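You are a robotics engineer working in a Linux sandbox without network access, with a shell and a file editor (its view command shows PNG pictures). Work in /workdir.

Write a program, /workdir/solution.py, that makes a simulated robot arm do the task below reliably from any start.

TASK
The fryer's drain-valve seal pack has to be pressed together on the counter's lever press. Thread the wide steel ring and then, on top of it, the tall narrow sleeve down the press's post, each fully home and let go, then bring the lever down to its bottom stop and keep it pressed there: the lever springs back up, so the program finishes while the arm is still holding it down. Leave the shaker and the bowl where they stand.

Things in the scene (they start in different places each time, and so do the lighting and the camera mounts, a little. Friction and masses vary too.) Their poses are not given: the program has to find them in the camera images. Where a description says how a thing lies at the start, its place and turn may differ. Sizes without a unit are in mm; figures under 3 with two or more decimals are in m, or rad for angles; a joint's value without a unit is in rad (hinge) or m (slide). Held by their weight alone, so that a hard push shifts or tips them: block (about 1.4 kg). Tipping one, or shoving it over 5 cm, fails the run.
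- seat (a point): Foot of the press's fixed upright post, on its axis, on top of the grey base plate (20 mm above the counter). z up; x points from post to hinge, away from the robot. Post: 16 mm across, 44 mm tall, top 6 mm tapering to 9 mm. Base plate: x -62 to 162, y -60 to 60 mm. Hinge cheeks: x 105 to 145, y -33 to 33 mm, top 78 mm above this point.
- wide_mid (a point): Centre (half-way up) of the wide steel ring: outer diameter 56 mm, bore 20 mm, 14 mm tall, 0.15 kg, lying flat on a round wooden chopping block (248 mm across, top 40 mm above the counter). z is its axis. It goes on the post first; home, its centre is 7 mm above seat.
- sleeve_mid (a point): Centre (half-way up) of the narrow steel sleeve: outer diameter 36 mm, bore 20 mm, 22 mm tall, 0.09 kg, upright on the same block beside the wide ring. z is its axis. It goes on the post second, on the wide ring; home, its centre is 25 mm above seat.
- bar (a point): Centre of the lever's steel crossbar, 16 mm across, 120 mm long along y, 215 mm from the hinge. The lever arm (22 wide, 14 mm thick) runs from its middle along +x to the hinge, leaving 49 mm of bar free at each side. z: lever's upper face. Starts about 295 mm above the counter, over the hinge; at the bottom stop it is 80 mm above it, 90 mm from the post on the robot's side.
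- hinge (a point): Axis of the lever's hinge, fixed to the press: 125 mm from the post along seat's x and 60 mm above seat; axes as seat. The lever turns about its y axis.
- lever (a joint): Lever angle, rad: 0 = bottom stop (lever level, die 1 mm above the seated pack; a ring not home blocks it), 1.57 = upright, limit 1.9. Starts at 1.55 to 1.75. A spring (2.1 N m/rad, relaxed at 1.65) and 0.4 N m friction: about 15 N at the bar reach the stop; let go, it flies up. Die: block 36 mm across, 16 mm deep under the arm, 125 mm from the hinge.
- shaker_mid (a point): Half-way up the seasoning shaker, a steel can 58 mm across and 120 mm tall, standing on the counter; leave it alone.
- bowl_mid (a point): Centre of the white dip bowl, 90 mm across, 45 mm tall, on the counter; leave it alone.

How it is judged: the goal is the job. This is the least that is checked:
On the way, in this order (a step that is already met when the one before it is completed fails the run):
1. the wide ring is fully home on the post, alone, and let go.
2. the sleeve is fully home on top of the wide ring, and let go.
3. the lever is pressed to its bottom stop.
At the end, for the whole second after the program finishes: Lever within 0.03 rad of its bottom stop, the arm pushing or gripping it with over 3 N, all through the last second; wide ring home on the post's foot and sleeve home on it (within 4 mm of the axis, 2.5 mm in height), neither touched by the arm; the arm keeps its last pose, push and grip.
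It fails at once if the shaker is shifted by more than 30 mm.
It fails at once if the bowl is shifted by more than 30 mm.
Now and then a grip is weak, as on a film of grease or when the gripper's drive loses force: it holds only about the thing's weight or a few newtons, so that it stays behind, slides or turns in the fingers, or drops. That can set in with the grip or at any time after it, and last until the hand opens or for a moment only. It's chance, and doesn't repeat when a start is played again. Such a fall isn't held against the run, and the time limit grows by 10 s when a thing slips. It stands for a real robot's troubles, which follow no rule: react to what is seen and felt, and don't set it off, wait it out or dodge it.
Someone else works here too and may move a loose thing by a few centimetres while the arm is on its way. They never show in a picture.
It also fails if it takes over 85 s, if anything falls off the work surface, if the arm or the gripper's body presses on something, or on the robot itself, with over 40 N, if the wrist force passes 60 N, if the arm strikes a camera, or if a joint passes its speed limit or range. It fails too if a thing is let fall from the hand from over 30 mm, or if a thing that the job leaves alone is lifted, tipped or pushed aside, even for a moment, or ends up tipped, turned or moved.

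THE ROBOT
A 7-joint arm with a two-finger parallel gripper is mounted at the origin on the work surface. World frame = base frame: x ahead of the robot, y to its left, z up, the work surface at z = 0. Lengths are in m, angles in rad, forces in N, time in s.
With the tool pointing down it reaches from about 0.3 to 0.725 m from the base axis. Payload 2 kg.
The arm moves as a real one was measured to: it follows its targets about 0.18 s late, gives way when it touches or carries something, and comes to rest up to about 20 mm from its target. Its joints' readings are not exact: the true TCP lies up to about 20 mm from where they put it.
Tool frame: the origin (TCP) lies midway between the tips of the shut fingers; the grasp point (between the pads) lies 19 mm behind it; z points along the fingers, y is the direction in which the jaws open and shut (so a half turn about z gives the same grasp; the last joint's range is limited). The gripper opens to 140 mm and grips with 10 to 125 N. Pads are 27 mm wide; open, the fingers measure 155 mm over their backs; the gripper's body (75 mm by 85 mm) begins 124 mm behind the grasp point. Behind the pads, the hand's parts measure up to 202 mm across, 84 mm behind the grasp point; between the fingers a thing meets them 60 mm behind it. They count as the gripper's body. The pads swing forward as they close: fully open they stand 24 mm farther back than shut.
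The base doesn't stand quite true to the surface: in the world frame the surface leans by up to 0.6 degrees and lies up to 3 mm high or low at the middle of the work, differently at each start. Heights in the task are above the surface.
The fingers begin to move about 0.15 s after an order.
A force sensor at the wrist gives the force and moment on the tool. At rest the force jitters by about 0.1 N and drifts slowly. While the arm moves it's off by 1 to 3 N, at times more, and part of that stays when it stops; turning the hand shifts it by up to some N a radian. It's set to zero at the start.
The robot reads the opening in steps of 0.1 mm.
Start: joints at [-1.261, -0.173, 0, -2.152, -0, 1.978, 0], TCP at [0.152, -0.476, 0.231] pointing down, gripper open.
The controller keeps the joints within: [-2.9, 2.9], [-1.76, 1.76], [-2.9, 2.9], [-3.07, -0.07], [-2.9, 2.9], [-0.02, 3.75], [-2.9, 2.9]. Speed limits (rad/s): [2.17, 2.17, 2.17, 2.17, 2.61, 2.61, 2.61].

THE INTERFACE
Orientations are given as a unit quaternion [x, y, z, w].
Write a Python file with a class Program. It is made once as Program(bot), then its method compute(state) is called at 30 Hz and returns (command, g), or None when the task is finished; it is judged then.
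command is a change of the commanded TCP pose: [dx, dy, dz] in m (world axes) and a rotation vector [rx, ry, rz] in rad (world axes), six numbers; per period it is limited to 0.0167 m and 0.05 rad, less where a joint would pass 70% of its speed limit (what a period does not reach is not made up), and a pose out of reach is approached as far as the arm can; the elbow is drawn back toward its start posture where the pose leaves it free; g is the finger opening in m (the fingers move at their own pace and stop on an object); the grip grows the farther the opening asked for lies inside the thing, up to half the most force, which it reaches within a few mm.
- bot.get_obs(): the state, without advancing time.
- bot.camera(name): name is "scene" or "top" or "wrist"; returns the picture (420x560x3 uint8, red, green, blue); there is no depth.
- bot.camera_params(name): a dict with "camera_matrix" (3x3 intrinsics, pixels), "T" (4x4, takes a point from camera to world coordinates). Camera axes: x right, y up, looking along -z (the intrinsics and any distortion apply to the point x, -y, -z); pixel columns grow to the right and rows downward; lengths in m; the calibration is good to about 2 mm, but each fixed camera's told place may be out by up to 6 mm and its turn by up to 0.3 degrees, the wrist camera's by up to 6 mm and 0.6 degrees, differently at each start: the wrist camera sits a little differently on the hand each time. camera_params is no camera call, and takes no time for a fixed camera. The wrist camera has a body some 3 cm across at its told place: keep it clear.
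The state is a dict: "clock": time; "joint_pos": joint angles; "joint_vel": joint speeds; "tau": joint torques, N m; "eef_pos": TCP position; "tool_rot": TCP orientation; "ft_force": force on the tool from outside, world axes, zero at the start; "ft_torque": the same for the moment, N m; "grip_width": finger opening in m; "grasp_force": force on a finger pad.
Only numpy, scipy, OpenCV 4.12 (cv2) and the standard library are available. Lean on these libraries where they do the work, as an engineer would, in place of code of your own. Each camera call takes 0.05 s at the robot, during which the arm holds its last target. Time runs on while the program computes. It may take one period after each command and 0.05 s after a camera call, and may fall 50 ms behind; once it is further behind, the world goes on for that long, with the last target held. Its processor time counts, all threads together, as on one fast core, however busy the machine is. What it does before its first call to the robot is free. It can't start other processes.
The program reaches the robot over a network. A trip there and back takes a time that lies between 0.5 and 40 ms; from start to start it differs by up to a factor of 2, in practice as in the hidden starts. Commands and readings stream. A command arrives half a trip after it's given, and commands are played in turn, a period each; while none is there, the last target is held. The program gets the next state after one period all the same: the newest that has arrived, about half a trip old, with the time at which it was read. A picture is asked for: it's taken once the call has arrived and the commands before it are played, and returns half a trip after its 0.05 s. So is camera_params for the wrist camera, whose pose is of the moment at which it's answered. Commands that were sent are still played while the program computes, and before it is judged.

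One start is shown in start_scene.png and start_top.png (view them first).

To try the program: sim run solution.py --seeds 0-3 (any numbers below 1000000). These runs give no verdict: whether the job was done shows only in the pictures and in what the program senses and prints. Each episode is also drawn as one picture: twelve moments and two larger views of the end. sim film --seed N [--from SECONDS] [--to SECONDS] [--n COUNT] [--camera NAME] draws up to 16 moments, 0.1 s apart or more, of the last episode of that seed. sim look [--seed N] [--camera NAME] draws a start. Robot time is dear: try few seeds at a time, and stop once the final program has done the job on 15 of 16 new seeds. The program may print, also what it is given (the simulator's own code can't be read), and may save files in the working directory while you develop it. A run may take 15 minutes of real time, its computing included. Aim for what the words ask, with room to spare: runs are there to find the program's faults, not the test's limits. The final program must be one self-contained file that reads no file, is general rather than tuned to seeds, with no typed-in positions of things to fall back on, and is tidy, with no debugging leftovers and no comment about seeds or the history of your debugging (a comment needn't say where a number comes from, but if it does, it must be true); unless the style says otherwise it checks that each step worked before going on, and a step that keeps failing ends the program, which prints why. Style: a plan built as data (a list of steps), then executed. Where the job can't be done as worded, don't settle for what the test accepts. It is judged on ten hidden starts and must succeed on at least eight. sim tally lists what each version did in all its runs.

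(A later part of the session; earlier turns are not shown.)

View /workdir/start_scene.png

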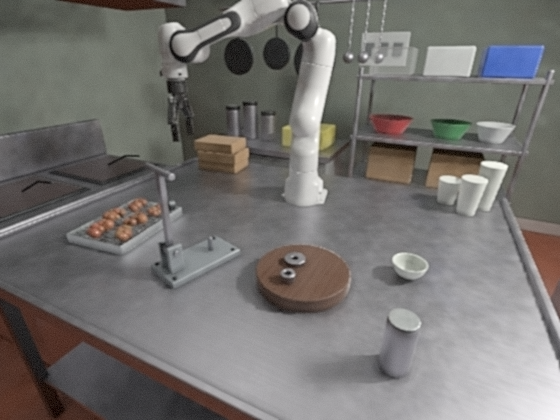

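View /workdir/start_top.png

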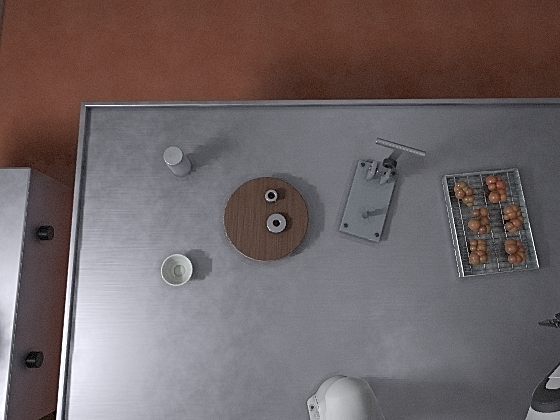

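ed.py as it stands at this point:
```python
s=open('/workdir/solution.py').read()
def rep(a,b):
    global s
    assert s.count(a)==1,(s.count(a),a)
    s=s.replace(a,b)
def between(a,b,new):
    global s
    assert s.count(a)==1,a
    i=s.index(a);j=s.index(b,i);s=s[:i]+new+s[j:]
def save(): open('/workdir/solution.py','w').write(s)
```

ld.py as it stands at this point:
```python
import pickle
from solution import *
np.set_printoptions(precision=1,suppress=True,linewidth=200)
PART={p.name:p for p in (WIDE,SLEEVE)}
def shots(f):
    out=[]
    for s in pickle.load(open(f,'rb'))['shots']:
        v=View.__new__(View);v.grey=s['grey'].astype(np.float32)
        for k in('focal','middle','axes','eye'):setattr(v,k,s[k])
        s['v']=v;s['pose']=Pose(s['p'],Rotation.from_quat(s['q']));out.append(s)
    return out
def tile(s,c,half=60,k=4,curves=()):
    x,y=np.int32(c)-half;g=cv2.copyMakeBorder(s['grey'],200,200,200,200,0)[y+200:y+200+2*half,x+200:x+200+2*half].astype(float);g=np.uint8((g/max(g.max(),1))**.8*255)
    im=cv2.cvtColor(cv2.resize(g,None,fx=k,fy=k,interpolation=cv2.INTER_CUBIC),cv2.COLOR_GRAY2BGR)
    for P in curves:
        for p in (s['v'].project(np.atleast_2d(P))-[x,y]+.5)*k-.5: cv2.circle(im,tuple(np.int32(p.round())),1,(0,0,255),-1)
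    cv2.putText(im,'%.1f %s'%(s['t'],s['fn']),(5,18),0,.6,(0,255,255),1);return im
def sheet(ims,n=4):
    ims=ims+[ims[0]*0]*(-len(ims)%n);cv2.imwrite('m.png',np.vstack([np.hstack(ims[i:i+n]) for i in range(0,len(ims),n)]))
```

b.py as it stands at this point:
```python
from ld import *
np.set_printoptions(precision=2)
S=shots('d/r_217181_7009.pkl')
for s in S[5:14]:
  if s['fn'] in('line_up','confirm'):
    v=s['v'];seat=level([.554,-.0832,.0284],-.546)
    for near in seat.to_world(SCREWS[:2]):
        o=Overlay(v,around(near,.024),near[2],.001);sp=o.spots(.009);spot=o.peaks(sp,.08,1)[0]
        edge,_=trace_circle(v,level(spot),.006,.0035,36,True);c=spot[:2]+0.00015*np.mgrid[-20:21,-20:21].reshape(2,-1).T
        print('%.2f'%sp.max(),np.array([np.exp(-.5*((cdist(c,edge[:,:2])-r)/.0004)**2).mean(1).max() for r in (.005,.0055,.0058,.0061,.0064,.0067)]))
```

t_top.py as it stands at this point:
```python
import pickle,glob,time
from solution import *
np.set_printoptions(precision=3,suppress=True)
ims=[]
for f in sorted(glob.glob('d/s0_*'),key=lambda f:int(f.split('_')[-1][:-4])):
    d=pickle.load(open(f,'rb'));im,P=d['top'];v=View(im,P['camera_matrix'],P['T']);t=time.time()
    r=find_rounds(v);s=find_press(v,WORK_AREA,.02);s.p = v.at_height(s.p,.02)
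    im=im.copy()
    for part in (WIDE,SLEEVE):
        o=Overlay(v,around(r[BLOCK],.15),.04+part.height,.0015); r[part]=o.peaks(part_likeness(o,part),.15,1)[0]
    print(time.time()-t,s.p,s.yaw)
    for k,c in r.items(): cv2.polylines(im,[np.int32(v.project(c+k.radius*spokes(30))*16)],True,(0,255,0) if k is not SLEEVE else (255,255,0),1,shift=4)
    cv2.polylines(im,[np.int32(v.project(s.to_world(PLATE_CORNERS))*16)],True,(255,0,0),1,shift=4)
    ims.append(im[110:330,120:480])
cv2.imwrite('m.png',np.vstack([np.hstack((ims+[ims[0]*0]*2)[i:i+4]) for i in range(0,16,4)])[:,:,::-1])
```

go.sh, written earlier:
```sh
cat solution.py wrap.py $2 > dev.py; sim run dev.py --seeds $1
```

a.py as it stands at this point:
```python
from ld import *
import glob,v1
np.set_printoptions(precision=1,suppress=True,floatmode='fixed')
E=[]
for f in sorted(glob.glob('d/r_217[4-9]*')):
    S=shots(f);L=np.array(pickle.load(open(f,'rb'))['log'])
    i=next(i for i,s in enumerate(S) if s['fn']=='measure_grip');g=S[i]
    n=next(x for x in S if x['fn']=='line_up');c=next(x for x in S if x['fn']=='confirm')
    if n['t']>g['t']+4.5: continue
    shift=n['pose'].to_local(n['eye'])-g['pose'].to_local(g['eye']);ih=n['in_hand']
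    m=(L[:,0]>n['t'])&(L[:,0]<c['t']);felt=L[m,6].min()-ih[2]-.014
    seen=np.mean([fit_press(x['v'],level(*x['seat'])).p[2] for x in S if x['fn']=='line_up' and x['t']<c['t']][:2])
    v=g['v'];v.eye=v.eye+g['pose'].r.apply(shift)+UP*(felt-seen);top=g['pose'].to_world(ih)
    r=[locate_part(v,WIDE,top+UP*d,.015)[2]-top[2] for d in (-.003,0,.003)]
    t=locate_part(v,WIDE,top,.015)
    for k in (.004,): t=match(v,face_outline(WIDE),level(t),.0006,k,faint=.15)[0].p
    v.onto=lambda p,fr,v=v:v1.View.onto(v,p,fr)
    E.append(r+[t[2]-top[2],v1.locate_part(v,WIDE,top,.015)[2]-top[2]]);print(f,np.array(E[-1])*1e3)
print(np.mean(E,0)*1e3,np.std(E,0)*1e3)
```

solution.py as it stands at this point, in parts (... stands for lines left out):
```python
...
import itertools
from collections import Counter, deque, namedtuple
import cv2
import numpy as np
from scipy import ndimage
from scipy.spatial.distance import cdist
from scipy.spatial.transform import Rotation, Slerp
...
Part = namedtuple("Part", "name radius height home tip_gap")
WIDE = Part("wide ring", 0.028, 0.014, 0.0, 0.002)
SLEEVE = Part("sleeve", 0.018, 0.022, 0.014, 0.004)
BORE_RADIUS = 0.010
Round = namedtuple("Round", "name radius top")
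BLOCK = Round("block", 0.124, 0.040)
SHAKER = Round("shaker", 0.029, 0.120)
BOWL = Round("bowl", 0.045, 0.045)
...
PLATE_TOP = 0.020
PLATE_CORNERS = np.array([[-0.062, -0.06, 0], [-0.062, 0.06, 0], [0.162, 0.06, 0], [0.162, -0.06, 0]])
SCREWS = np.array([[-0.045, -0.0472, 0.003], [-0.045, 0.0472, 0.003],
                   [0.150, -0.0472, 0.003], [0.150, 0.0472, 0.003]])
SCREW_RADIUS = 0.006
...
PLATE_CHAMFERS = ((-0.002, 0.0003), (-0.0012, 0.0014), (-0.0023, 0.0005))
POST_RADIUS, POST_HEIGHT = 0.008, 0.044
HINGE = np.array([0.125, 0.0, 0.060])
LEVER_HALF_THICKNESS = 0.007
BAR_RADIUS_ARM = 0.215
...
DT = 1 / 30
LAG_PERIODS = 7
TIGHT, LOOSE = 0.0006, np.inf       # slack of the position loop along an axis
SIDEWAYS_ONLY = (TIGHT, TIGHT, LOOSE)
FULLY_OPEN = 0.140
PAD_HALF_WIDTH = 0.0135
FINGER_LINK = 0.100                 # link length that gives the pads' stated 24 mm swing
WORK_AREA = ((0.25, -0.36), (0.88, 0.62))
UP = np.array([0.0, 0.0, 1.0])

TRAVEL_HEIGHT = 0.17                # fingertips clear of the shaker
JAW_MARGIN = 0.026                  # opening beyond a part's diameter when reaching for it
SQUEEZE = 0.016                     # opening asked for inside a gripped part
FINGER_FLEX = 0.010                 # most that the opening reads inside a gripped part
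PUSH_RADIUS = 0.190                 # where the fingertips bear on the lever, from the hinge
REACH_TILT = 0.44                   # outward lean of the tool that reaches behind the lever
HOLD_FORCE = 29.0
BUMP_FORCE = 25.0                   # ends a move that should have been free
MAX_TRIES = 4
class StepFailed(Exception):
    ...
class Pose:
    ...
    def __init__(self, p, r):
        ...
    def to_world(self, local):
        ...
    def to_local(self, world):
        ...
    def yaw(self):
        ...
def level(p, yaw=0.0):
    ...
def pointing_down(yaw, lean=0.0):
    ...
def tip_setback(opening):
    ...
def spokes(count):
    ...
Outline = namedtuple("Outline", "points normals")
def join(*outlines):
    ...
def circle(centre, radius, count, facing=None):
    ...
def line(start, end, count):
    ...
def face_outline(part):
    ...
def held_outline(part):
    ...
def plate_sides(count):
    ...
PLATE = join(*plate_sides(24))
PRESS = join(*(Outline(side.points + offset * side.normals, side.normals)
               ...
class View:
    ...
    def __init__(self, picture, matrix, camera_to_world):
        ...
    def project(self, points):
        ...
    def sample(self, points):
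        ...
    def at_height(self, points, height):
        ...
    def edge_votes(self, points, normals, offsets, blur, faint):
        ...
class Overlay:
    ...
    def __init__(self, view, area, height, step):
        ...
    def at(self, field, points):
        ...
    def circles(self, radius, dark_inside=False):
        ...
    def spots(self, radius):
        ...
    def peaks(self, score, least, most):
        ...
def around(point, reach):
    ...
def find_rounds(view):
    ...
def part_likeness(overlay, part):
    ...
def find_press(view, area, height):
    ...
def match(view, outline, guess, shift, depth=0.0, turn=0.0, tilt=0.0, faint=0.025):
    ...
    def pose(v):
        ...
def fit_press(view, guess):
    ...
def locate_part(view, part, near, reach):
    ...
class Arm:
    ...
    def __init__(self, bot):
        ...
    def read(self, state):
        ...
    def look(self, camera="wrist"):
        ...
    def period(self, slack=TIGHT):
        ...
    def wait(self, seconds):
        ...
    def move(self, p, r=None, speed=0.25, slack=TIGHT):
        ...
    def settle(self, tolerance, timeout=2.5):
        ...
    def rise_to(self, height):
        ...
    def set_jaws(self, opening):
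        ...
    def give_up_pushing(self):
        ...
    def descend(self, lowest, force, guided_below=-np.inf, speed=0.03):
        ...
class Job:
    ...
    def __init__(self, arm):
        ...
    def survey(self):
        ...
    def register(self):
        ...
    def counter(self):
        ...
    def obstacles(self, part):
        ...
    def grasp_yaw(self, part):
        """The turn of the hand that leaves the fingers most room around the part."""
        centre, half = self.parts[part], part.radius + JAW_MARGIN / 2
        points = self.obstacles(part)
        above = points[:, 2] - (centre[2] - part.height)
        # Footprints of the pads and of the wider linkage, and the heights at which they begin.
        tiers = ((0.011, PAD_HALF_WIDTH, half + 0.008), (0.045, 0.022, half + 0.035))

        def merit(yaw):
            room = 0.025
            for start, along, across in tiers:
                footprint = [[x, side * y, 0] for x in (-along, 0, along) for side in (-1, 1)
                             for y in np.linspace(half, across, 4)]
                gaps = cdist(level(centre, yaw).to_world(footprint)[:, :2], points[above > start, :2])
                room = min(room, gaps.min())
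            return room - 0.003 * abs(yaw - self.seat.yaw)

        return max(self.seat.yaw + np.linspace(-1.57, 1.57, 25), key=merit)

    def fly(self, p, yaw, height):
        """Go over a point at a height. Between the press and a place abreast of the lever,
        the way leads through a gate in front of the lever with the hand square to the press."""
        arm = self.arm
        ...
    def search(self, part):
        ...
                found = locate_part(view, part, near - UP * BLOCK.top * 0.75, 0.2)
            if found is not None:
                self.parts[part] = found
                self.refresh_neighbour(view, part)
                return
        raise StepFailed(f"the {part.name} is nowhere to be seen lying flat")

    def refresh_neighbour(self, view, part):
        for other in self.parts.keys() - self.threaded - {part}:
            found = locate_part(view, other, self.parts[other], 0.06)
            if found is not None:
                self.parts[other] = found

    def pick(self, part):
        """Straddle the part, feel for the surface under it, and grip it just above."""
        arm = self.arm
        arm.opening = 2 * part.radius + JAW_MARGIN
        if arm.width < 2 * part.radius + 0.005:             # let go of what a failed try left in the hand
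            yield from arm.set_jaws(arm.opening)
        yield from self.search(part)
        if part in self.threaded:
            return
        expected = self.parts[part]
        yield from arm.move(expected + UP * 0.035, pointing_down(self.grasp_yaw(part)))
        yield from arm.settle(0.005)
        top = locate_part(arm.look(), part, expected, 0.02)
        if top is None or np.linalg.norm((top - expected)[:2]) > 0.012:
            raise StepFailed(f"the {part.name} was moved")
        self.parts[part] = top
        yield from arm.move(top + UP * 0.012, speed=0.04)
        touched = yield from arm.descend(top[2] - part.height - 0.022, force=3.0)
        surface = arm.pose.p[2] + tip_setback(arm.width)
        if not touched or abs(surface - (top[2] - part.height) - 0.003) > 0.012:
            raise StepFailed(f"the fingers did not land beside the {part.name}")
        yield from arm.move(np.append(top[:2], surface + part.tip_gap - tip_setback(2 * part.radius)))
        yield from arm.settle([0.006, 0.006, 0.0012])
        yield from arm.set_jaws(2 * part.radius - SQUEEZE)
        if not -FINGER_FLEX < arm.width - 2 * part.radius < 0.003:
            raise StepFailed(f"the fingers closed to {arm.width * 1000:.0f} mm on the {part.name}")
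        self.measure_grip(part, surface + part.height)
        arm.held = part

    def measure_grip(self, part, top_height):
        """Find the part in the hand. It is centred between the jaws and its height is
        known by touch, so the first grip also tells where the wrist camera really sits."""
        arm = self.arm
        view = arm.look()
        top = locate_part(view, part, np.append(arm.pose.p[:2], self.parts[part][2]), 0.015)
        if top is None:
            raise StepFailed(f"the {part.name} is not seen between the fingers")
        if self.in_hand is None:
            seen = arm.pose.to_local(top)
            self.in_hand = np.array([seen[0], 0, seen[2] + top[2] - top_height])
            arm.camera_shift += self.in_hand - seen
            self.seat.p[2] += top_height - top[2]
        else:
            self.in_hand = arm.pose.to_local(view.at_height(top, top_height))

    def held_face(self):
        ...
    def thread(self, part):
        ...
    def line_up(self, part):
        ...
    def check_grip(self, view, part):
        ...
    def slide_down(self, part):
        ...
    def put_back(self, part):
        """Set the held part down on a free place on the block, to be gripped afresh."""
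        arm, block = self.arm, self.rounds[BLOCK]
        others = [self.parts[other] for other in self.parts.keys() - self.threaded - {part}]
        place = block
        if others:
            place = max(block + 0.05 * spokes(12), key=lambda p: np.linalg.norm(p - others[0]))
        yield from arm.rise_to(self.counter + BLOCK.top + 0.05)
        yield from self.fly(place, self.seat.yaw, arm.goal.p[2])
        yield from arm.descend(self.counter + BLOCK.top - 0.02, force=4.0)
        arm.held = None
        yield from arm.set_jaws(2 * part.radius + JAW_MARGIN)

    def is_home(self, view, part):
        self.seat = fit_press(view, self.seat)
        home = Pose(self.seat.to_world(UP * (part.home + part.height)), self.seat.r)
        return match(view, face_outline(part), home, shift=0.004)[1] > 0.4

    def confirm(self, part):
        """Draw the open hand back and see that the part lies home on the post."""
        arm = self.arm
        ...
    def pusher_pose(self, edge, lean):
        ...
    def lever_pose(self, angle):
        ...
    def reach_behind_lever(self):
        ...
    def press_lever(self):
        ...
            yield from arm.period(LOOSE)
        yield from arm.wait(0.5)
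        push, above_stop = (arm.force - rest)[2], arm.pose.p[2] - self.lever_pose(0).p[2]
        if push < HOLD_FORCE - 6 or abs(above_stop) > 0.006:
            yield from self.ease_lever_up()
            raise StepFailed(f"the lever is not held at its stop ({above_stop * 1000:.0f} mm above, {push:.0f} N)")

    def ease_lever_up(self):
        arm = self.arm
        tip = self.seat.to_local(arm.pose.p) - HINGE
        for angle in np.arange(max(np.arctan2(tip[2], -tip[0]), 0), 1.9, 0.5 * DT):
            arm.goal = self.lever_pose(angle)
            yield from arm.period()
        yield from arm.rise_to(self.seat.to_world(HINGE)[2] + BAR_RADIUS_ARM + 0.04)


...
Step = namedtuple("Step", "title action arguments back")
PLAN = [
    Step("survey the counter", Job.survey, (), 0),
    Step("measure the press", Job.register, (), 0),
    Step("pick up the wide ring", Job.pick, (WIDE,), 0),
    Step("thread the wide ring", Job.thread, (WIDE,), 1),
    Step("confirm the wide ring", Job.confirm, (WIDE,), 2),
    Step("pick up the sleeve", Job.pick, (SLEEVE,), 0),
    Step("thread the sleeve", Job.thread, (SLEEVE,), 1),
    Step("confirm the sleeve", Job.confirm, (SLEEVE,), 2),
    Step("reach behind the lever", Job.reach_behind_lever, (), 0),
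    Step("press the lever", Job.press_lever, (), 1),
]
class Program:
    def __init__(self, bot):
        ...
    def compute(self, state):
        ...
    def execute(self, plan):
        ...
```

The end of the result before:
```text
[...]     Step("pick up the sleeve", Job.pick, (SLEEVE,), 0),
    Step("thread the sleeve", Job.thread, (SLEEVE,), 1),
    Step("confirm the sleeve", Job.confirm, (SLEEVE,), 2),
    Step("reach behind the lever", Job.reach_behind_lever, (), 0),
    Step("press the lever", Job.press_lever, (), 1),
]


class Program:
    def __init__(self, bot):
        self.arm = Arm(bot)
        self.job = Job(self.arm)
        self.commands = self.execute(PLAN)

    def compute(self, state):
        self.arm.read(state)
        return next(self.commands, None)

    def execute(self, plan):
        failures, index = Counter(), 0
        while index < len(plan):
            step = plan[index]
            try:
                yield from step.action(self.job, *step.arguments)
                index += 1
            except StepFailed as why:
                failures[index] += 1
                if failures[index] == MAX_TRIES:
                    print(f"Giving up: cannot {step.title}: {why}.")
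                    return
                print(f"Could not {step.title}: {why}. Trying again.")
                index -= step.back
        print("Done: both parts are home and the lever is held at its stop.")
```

```bash
cd /workdir; python - <<'E'
from ed import *
rep("        return max(self.seat.yaw + np.linspace(-1.57, 1.57, 25), key=merit)","""        middle = (self.seat.yaw + np.arctan2(centre[1], centre[0])) / 2     # keeps the last joint in range
        return max(middle + np.linspace(-1.5, 1.5, 25), key=merit)""")
between("    def refresh_neighbour(","    def pick(",'''    def refresh_neighbour(self, view, part):
        """Note where the other loose part lies now; say whether it has been moved."""
        for other in self.parts.keys() - self.threaded - {part}:
            before, found = self.parts[other], locate_part(view, other, self.parts[other], 0.06)
            if found is not None:
                self.parts[other] = found
                return np.linalg.norm((found - before)[:2]) > 0.02
        return False

''')
between("        expected = self.parts[part]\n","        self.parts[part] = top\n",'''        expected, yaw = self.parts[part], self.grasp_yaw(part)
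        if abs(yaw - arm.goal.yaw) > 0.3 or np.linalg.norm((expected - arm.goal.p)[:2]) > 0.02:
            yield from self.fly(expected, yaw, arm.goal.p[2])
        yield from arm.move(expected + UP * 0.035, pointing_down(yaw))
        yield from arm.settle(0.005)
        view = arm.look()
        top = locate_part(view, part, expected, 0.02)
        if top is None or np.linalg.norm((top - expected)[:2]) > 0.012 or self.refresh_neighbour(view, part):
            raise StepFailed("a part was moved while the hand was on its way")
''')
rep("            self.seat.p[2] += top_height - top[2]\n","            self.seat.p += pointing_down(self.seat.yaw).apply(arm.camera_shift)\n")
rep("            arm.camera_shift += self.in_hand - seen","            arm.camera_shift = self.in_hand - seen")
rep("""        yield from arm.descend(self.counter + BLOCK.top - 0.02, force=4.0)""","""        yield from arm.move(np.append(place[:2], self.counter + BLOCK.top + 0.025), speed=0.04)
        yield from arm.descend(self.counter + BLOCK.top - 0.02, force=5.0)""")
rep("    def ease_lever_up(self):\n",'    def ease_lever_up(self):\n        """Follow the lever back up its arc, so that it does not fly, and lift clear of it."""\n')
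rep('''    def is_home(self, view, part):
''','''    def is_home(self, view, part):
        """Whether the part's top face shows around the post at its home height."""
''')
save()
E
sh go.sh 10-13 > o.txt; grep -v check_grip o.txt
```

```text
seed 10: ran (44.83 s, 0.44 s of it while the program computed)
  peaks (forces smoothed over 0.04 s; joint_speed as a share of its limit): {'wrist_N': 27.94, 'joint_speed': 0.31}
  printed:
    0.0 survey the counter
    0.1 measure the press
    2.5 pick up the wide ring
       8.1 descend True above lowest 19.2 F=[-3.4 -1.2  7.2]
       9.9 grip w=50.8 in_hand=[ -3.8   0.  -11.9] shift=[ 0.  -3.7 -2.4] top seen-touch=-3.8
    9.9 thread the wide ring
       16.3 descend True above lowest 12.0 F=[-3.7  1.2  8.4]
    16.8 confirm the wide ring
       18.1 is_home q=0.59 d=[ 0.8 -0.2  0. ] rel.seat=[ 0.  0. 14.]
    18.1 pick up the sleeve
       24.2 descend True above lowest 23.4 F=[-2.2 -0.6  5.7]
       25.6 grip w=32.4 in_hand=[ -5.7  -0.3 -17.7] shift=[ 0.  -3.7 -2.4] top seen-touch=-4.7
    25.6 thread the sleeve
       31.5 descend True above lowest 11.8 F=[-2.7  0.5  7.9]
    32.0 confirm the sleeve
       33.3 is_home q=0.50 d=[1.  1.3 0. ] rel.seat=[ 0.  0. 36.]
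    33.3 reach behind the lever
    36.8 press the lever
    Done: both parts are home and the lever is held at its stop.
    end 43.5 F=[ 0.8  2.9 27.8] tip-stop=[-3.8  2.5  1.1]
    /workdir/d/r_218242_25828.pkl
seed 11: ran (43.71 s, 0.38 s of it while the program computed)
  peaks (forces smoothed over 0.04 s; joint_speed as a share of its limit): {'wrist_N': 27.22, 'joint_speed': 0.31}
  printed:
    0.0 survey the counter
    0.1 measure the press
    2.5 pick up the wide ring
       7.8 descend True above lowest 17.6 F=[-1.7 -0.3  6.5]
       9.2 grip w=51.3 in_hand=[ -4.7   0.  -13.2] shift=[ 0.   3.3 -3.6] top seen-touch=-2.2
    9.2 thread the wide ring
       15.8 descend True above lowest 10.7 F=[-3.2  1.   7.6]
    16.3 confirm the wide ring
       17.6 is_home q=0.66 d=[1.7 0.2 0. ] rel.seat=[ 0.  0. 14.]
    17.6 pick up the sleeve
       23.4 descend True above lowest 20.3 F=[-2.4 -0.2  6.6]
       25.1 grip w=32.6 in_hand=[ -5.1   0.  -16.8] shift=[ 0.   3.3 -3.6] top seen-touch=-1.7
    25.1 thread the sleeve
       30.7 descend True above lowest 10.3 F=[-3.1  1.   9.3]
    31.2 confirm the sleeve
       32.5 is_home q=0.54 d=[0.4 0.5 0. ] rel.seat=[ 0.  0. 36.]
    32.5 reach behind the lever
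    35.7 press the lever
    Done: both parts are home and the lever is held at its stop.
    end 42.4 F=[-2.4  1.  27.3] tip-stop=[-4.1  0.2  0.3]
    /workdir/d/r_218250_25829.pkl
seed 12: ran (42.23 s, 0.43 s of it while the program computed)
  peaks (forces smoothed over 0.04 s; joint_speed as a share of its limit): {'wrist_N': 27.42, 'joint_speed': 0.31}
  printed:
    0.0 survey the counter
    0.1 measure the press
    2.2 pick up the wide ring
       7.2 descend True above lowest 9.4 F=[-2.7 -0.2  6.9]
       8.7 grip w=51.9 in_hand=[ -4.1   0.  -13. ] shift=[ 0.  -0.2  4.6] top seen-touch=6.0
    8.7 thread the wide ring
       15.0 descend True above lowest 12.8 F=[-3.4  1.2  7.1]
    15.5 confirm the wide ring
       16.8 is_home q=0.64 d=[ 2.3 -0.3  0. ] rel.seat=[ 0.  0. 14.]
    16.8 pick up the sleeve
       22.7 descend True above lowest 20.0 F=[-2.5 -0.4  6.1]
       24.2 grip w=31.9 in_hand=[ -5.3  -0.2 -17.7] shift=[ 0.  -0.2  4.6] top seen-touch=-1.3
    24.2 thread the sleeve
       29.7 descend True above lowest 13.2 F=[-4.   1.9  8.2]
    30.2 confirm the sleeve
       31.5 is_home q=0.56 d=[2.5 0.4 0. ] rel.seat=[ 0.  0. 36.]
    31.5 reach behind the lever
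    34.7 press the lever
    Done: both parts are home and the lever is held at its stop.
    end 40.9 F=[ 1.3  3.7 27.2] tip-stop=[2.  1.  0.7]
    /workdir/d/r_218244_25834.pkl
seed 13: ran (45.0 s, 0.71 s of it while the program computed)
  peaks (forces smoothed over 0.04 s; joint_speed as a share of its limit): {'wrist_N': 27.46, 'joint_speed': 0.3}
  printed:
    0.0 survey the counter
    0.1 measure the press
    2.9 pick up the wide ring
       8.5 descend True above lowest 14.9 F=[-2.9 -1.6  7. ]
       10.4 grip w=52.2 in_hand=[ -2.5   0.  -11.9] shift=[0.  3.8 1.8] top seen-touch=0.4
    10.4 thread the wide ring
       17.2 descend True above lowest 10.8 F=[-2.7  0.2  8.3]
    17.7 confirm the wide ring
       19.1 is_home q=0.60 d=[1.3 0.8 0. ] rel.seat=[ 0.  0. 14.]
    19.1 pick up the sleeve
       24.9 descend True above lowest 20.9 F=[-4.  -1.3  9.2]
       26.2 grip w=32.6 in_hand=[ -4.2  -0.2 -17.8] shift=[0.  3.8 1.8] top seen-touch=-2.3
    26.2 thread the sleeve
       31.9 descend True above lowest 8.5 F=[-2.7  0.2  8.7]
    32.4 confirm the sleeve
       33.7 is_home q=0.48 d=[ 0.6 -1.   0. ] rel.seat=[ 0.  0. 36.]
    33.7 reach behind the lever
    36.9 press the lever
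    Done: both parts are home and the lever is held at its stop.
    end 43.7 F=[ 0.4 -2.9 27.2] tip-stop=[-0.2  1.2  1.2]
    /workdir/d/r_218246_25833.pkl
seed 10 drawn, picture: /workdir/pics/film_32_10.png
seed 11 drawn, picture: /workdir/pics/film_32_11.png
seed 12 drawn, picture: /workdir/pics/film_32_12.png
seed 13 drawn, picture: /workdir/pics/film_32_13.png
4 run
```

```bash
cd /workdir; for s in $(seq 100 147); do sim look --seed $s --camera top; done | cut -d' ' -f2 > looks.txt
cat > b.py <<'E'
from ld import *
import glob
P=pickle.load(open(sorted(glob.glob('d/s0_*'))[0],'rb'))['top'][1];ims=[]
for f in open('looks.txt').read().split():
    im=cv2.imread(f);v=View(np.ascontiguousarray(im[:,:,::-1]),P['camera_matrix'],P['T'])
    try:
        r=find_rounds(v);s=find_press(v,WORK_AREA,.02)
        for part in (WIDE,SLEEVE):
            o=Overlay(v,around(r[BLOCK],.15),.04+part.height,.0015); r[part]=o.peaks(part_likeness(o,part),.15,1)[0]
        for k,c in r.items(): cv2.polylines(im,[np.int32(v.project(c+k.radius*spokes(30))*16)],True,(0,255,0) if k is not SLEEVE else (0,255,255),1,shift=4)
        cv2.polylines(im,[np.int32(v.project(s.to_world(PLATE_CORNERS))*16)],True,(0,0,255),1,shift=4)
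    except StepFailed as e: print(f,e)
    ims.append(im[120:320,130:460])
sheet(ims,6)
R={}
for f in sorted(glob.glob('d/r_217[4-9]*')+glob.glob('d/r_218*')):
    S=shots(f)
    for s in S:
        if s['fn']=='line_up': last=PART[s['held']]
        if s['fn']=='confirm':
            v=s['v'];seat=fit_press(v,level(*s['seat']))
            for part in {last,SLEEVE}: R.setdefault((part.name,part is last),[]).append([match(v,face_outline(part),Pose(seat.to_world(UP*(part.home+part.height)),seat.r),.004,d)[1] for d in (0,.006,.01)])
np.set_printoptions(precision=2)
for k in R: print(k,np.min(R[k],0),np.max(R[k],0))
E
python b.py
```

View /workdir/m.png

```text
('wide ring', True) [0.52 0.57 0.56] [0.68 0.72 0.7 ]
('sleeve', False) [0.25 0.27 0.27] [0.32 0.33 0.33]
('sleeve', True) [0.48 0.49 0.49] [0.6  0.61 0.63]
refused: no start without overlap in 40 draws; the last: block (block_c0) and sleeve (sleeve_c0) overlap by 62.0 mm
refused: no start without overlap in 40 draws; the last: block (block_c0) and sleeve (sleeve_c0) overlap by 62.0 mm
refused: no start without overlap in 40 draws; the last: block (block_c0) and sleeve (sleeve_c1) overlap by 62.0 mm
refused: no start without overlap in 40 draws; the last: block (block_c0) and sleeve (sleeve_c2) overlap by 62.0 mm
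refused: no start without overlap in 40 draws; the last: block (block_c0) and sleeve (sleeve_c1) overlap by 62.0 mm
refused: no start without overlap in 40 draws; the last: block (block_c0) and sleeve (sleeve_c0) overlap by 62.0 mm
refused: no start without overlap in 40 draws; the last: block (block_c0) and sleeve (sleeve_c1) overlap by 19.4 mm
```

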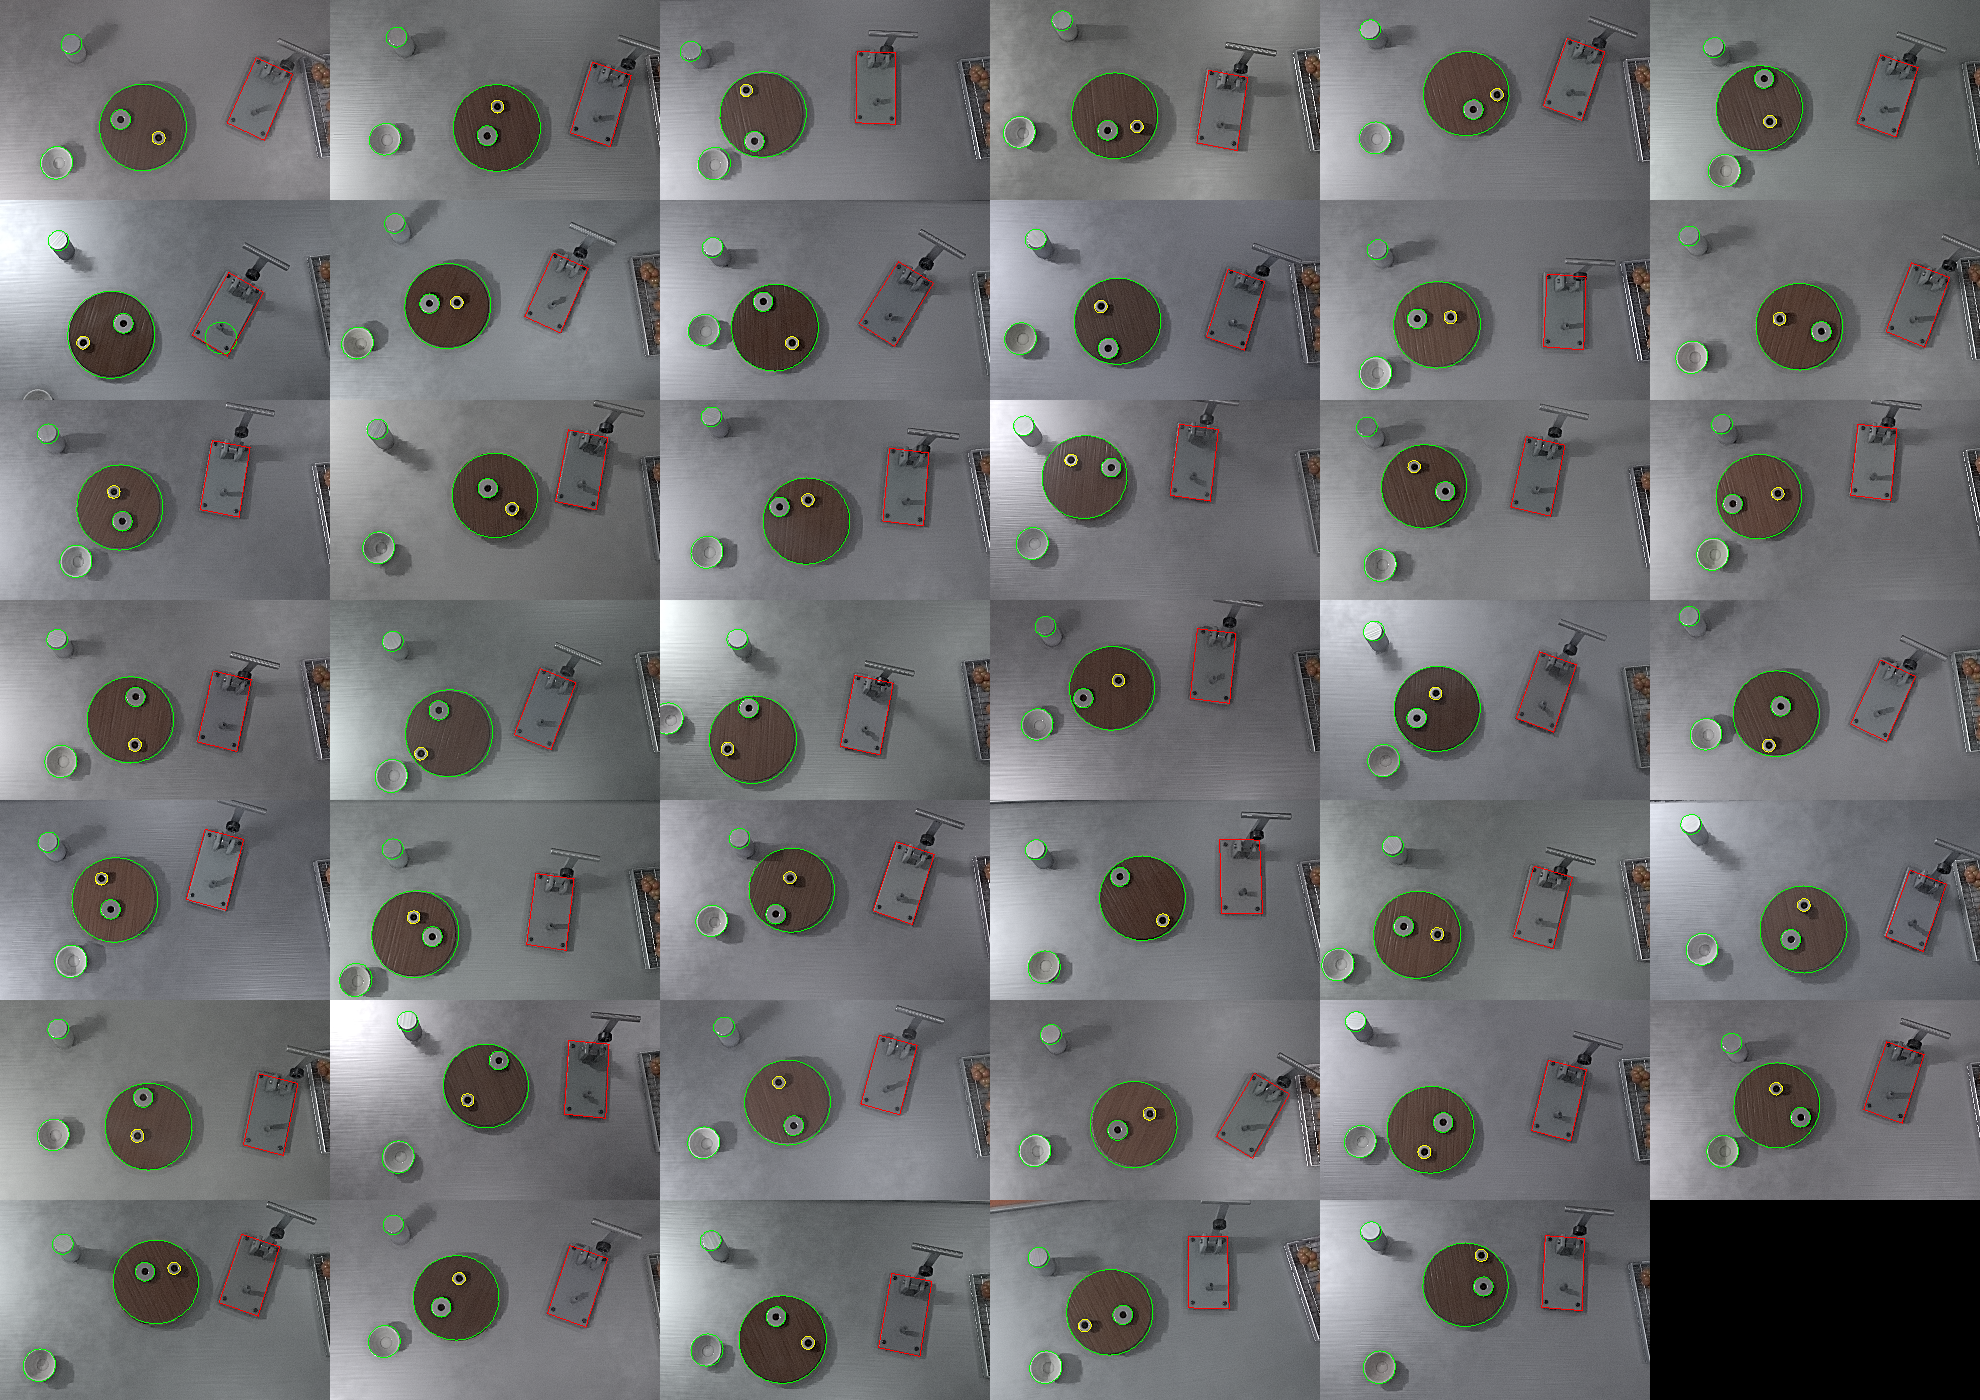

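```bash
cd /workdir; python - <<'E'
from ed import *
rep("((0.25, -0.36), (0.88, 0.62))","((0.18, -0.36), (0.88, 0.66))")
rep("home, shift=0.004)[1]","home, shift=0.004, depth=0.006)[1]")
rep("- 0.003) > 0.012:","- 0.002) > 0.013:")
save()
E
python b.py >/dev/null; python t_top.py | cut -c19- | head -14; sim run solution.py --seeds 200-207
```

```text
 [ 0.547 -0.068  0.02 ] -0.5218342798144099
7 [ 0.504 -0.118  0.02 ] -0.1297025371559121
4 [ 0.465 -0.068  0.02 ] -0.5218342798144104
6 [ 0.471 -0.117  0.02 ] -0.10827059086045603
4 [ 0.478 -0.123  0.02 ] -0.47335604183491503
 [ 0.499 -0.166  0.02 ] -0.42483216291934245
 [ 0.425 -0.17   0.02 ] -0.4353532751523024
 [ 0.514 -0.135  0.02 ] -0.47335604183491503
 [0.551 0.012 0.02 ] -0.30161904626623903
5 [ 0.455 -0.076  0.02 ] -0.4636476090008061
 [ 0.427 -0.164  0.02 ] -0.2872814533971342
 [ 0.494 -0.148  0.02 ] -0.19739555984988078
5 [ 0.498 -0.047  0.02 ] -0.5112307122777895
 [ 0.537 -0.191  0.02 ] -0.19321148384780545
seed 200: refused: no start without overlap in 40 draws; the last: block (block_c0) and sleeve (sleeve_c0) overlap by 62.0 mm
seed 201: refused: no start without overlap in 40 draws; the last: block (block_c0) and sleeve (sleeve_c0) overlap by 62.0 mm
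seed 202: ran (52.25 s, 0.53 s of it while the program computed)
  peaks (forces smoothed over 0.04 s; joint_speed as a share of its limit): {'wrist_N': 27.94, 'joint_speed': 0.32}
  printed:
    Could not thread the wide ring: the wide ring slipped out of the fingers. Trying again.
    Done: both parts are home and the lever is held at its stop.
seed 203: ran (45.11 s, 0.42 s of it while the program computed)
  peaks (forces smoothed over 0.04 s; joint_speed as a share of its limit): {'wrist_N': 28.19, 'joint_speed': 0.31}
  printed:
    Done: both parts are home and the lever is held at its stop.
seed 204: ran (43.04 s, 0.44 s of it while the program computed)
  peaks (forces smoothed over 0.04 s; joint_speed as a share of its limit): {'wrist_N': 28.19, 'joint_speed': 0.32}
  printed:
    Done: both parts are home and the lever is held at its stop.
seed 205: ran (44.33 s, 0.58 s of it while the program computed)
  peaks (forces smoothed over 0.04 s; joint_speed as a share of its limit): {'wrist_N': 29.28, 'joint_speed': 0.3}
  printed:
    Done: both parts are home and the lever is held at its stop.
seed 206: ran (46.11 s, 0.73 s of it while the program computed)
  peaks (forces smoothed over 0.04 s; joint_speed as a share of its limit): {'wrist_N': 28.27, 'joint_speed': 0.67}
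  printed:
    Done: both parts are home and the lever is held at its stop.
seed 207: ran (46.92 s, 0.5 s of it while the program computed)
  peaks (forces smoothed over 0.04 s; joint_speed as a share of its limit): {'wrist_N': 30.99, 'joint_speed': 0.3}
  printed:
    Done: both parts are home and the lever is held at its stop.
seed 202 drawn, picture: /workdir/pics/film_40_202.png
seed 203 drawn, picture: /workdir/pics/film_40_203.png
seed 204 drawn, picture: /workdir/pics/film_40_204.png
seed 205 drawn, picture: /workdir/pics/film_40_205.png
seed 206 drawn, picture: /workdir/pics/film_40_206.png
seed 207 drawn, picture: /workdir/pics/film_40_207.png
8 run; prints shown for 6 of 8 runs
```

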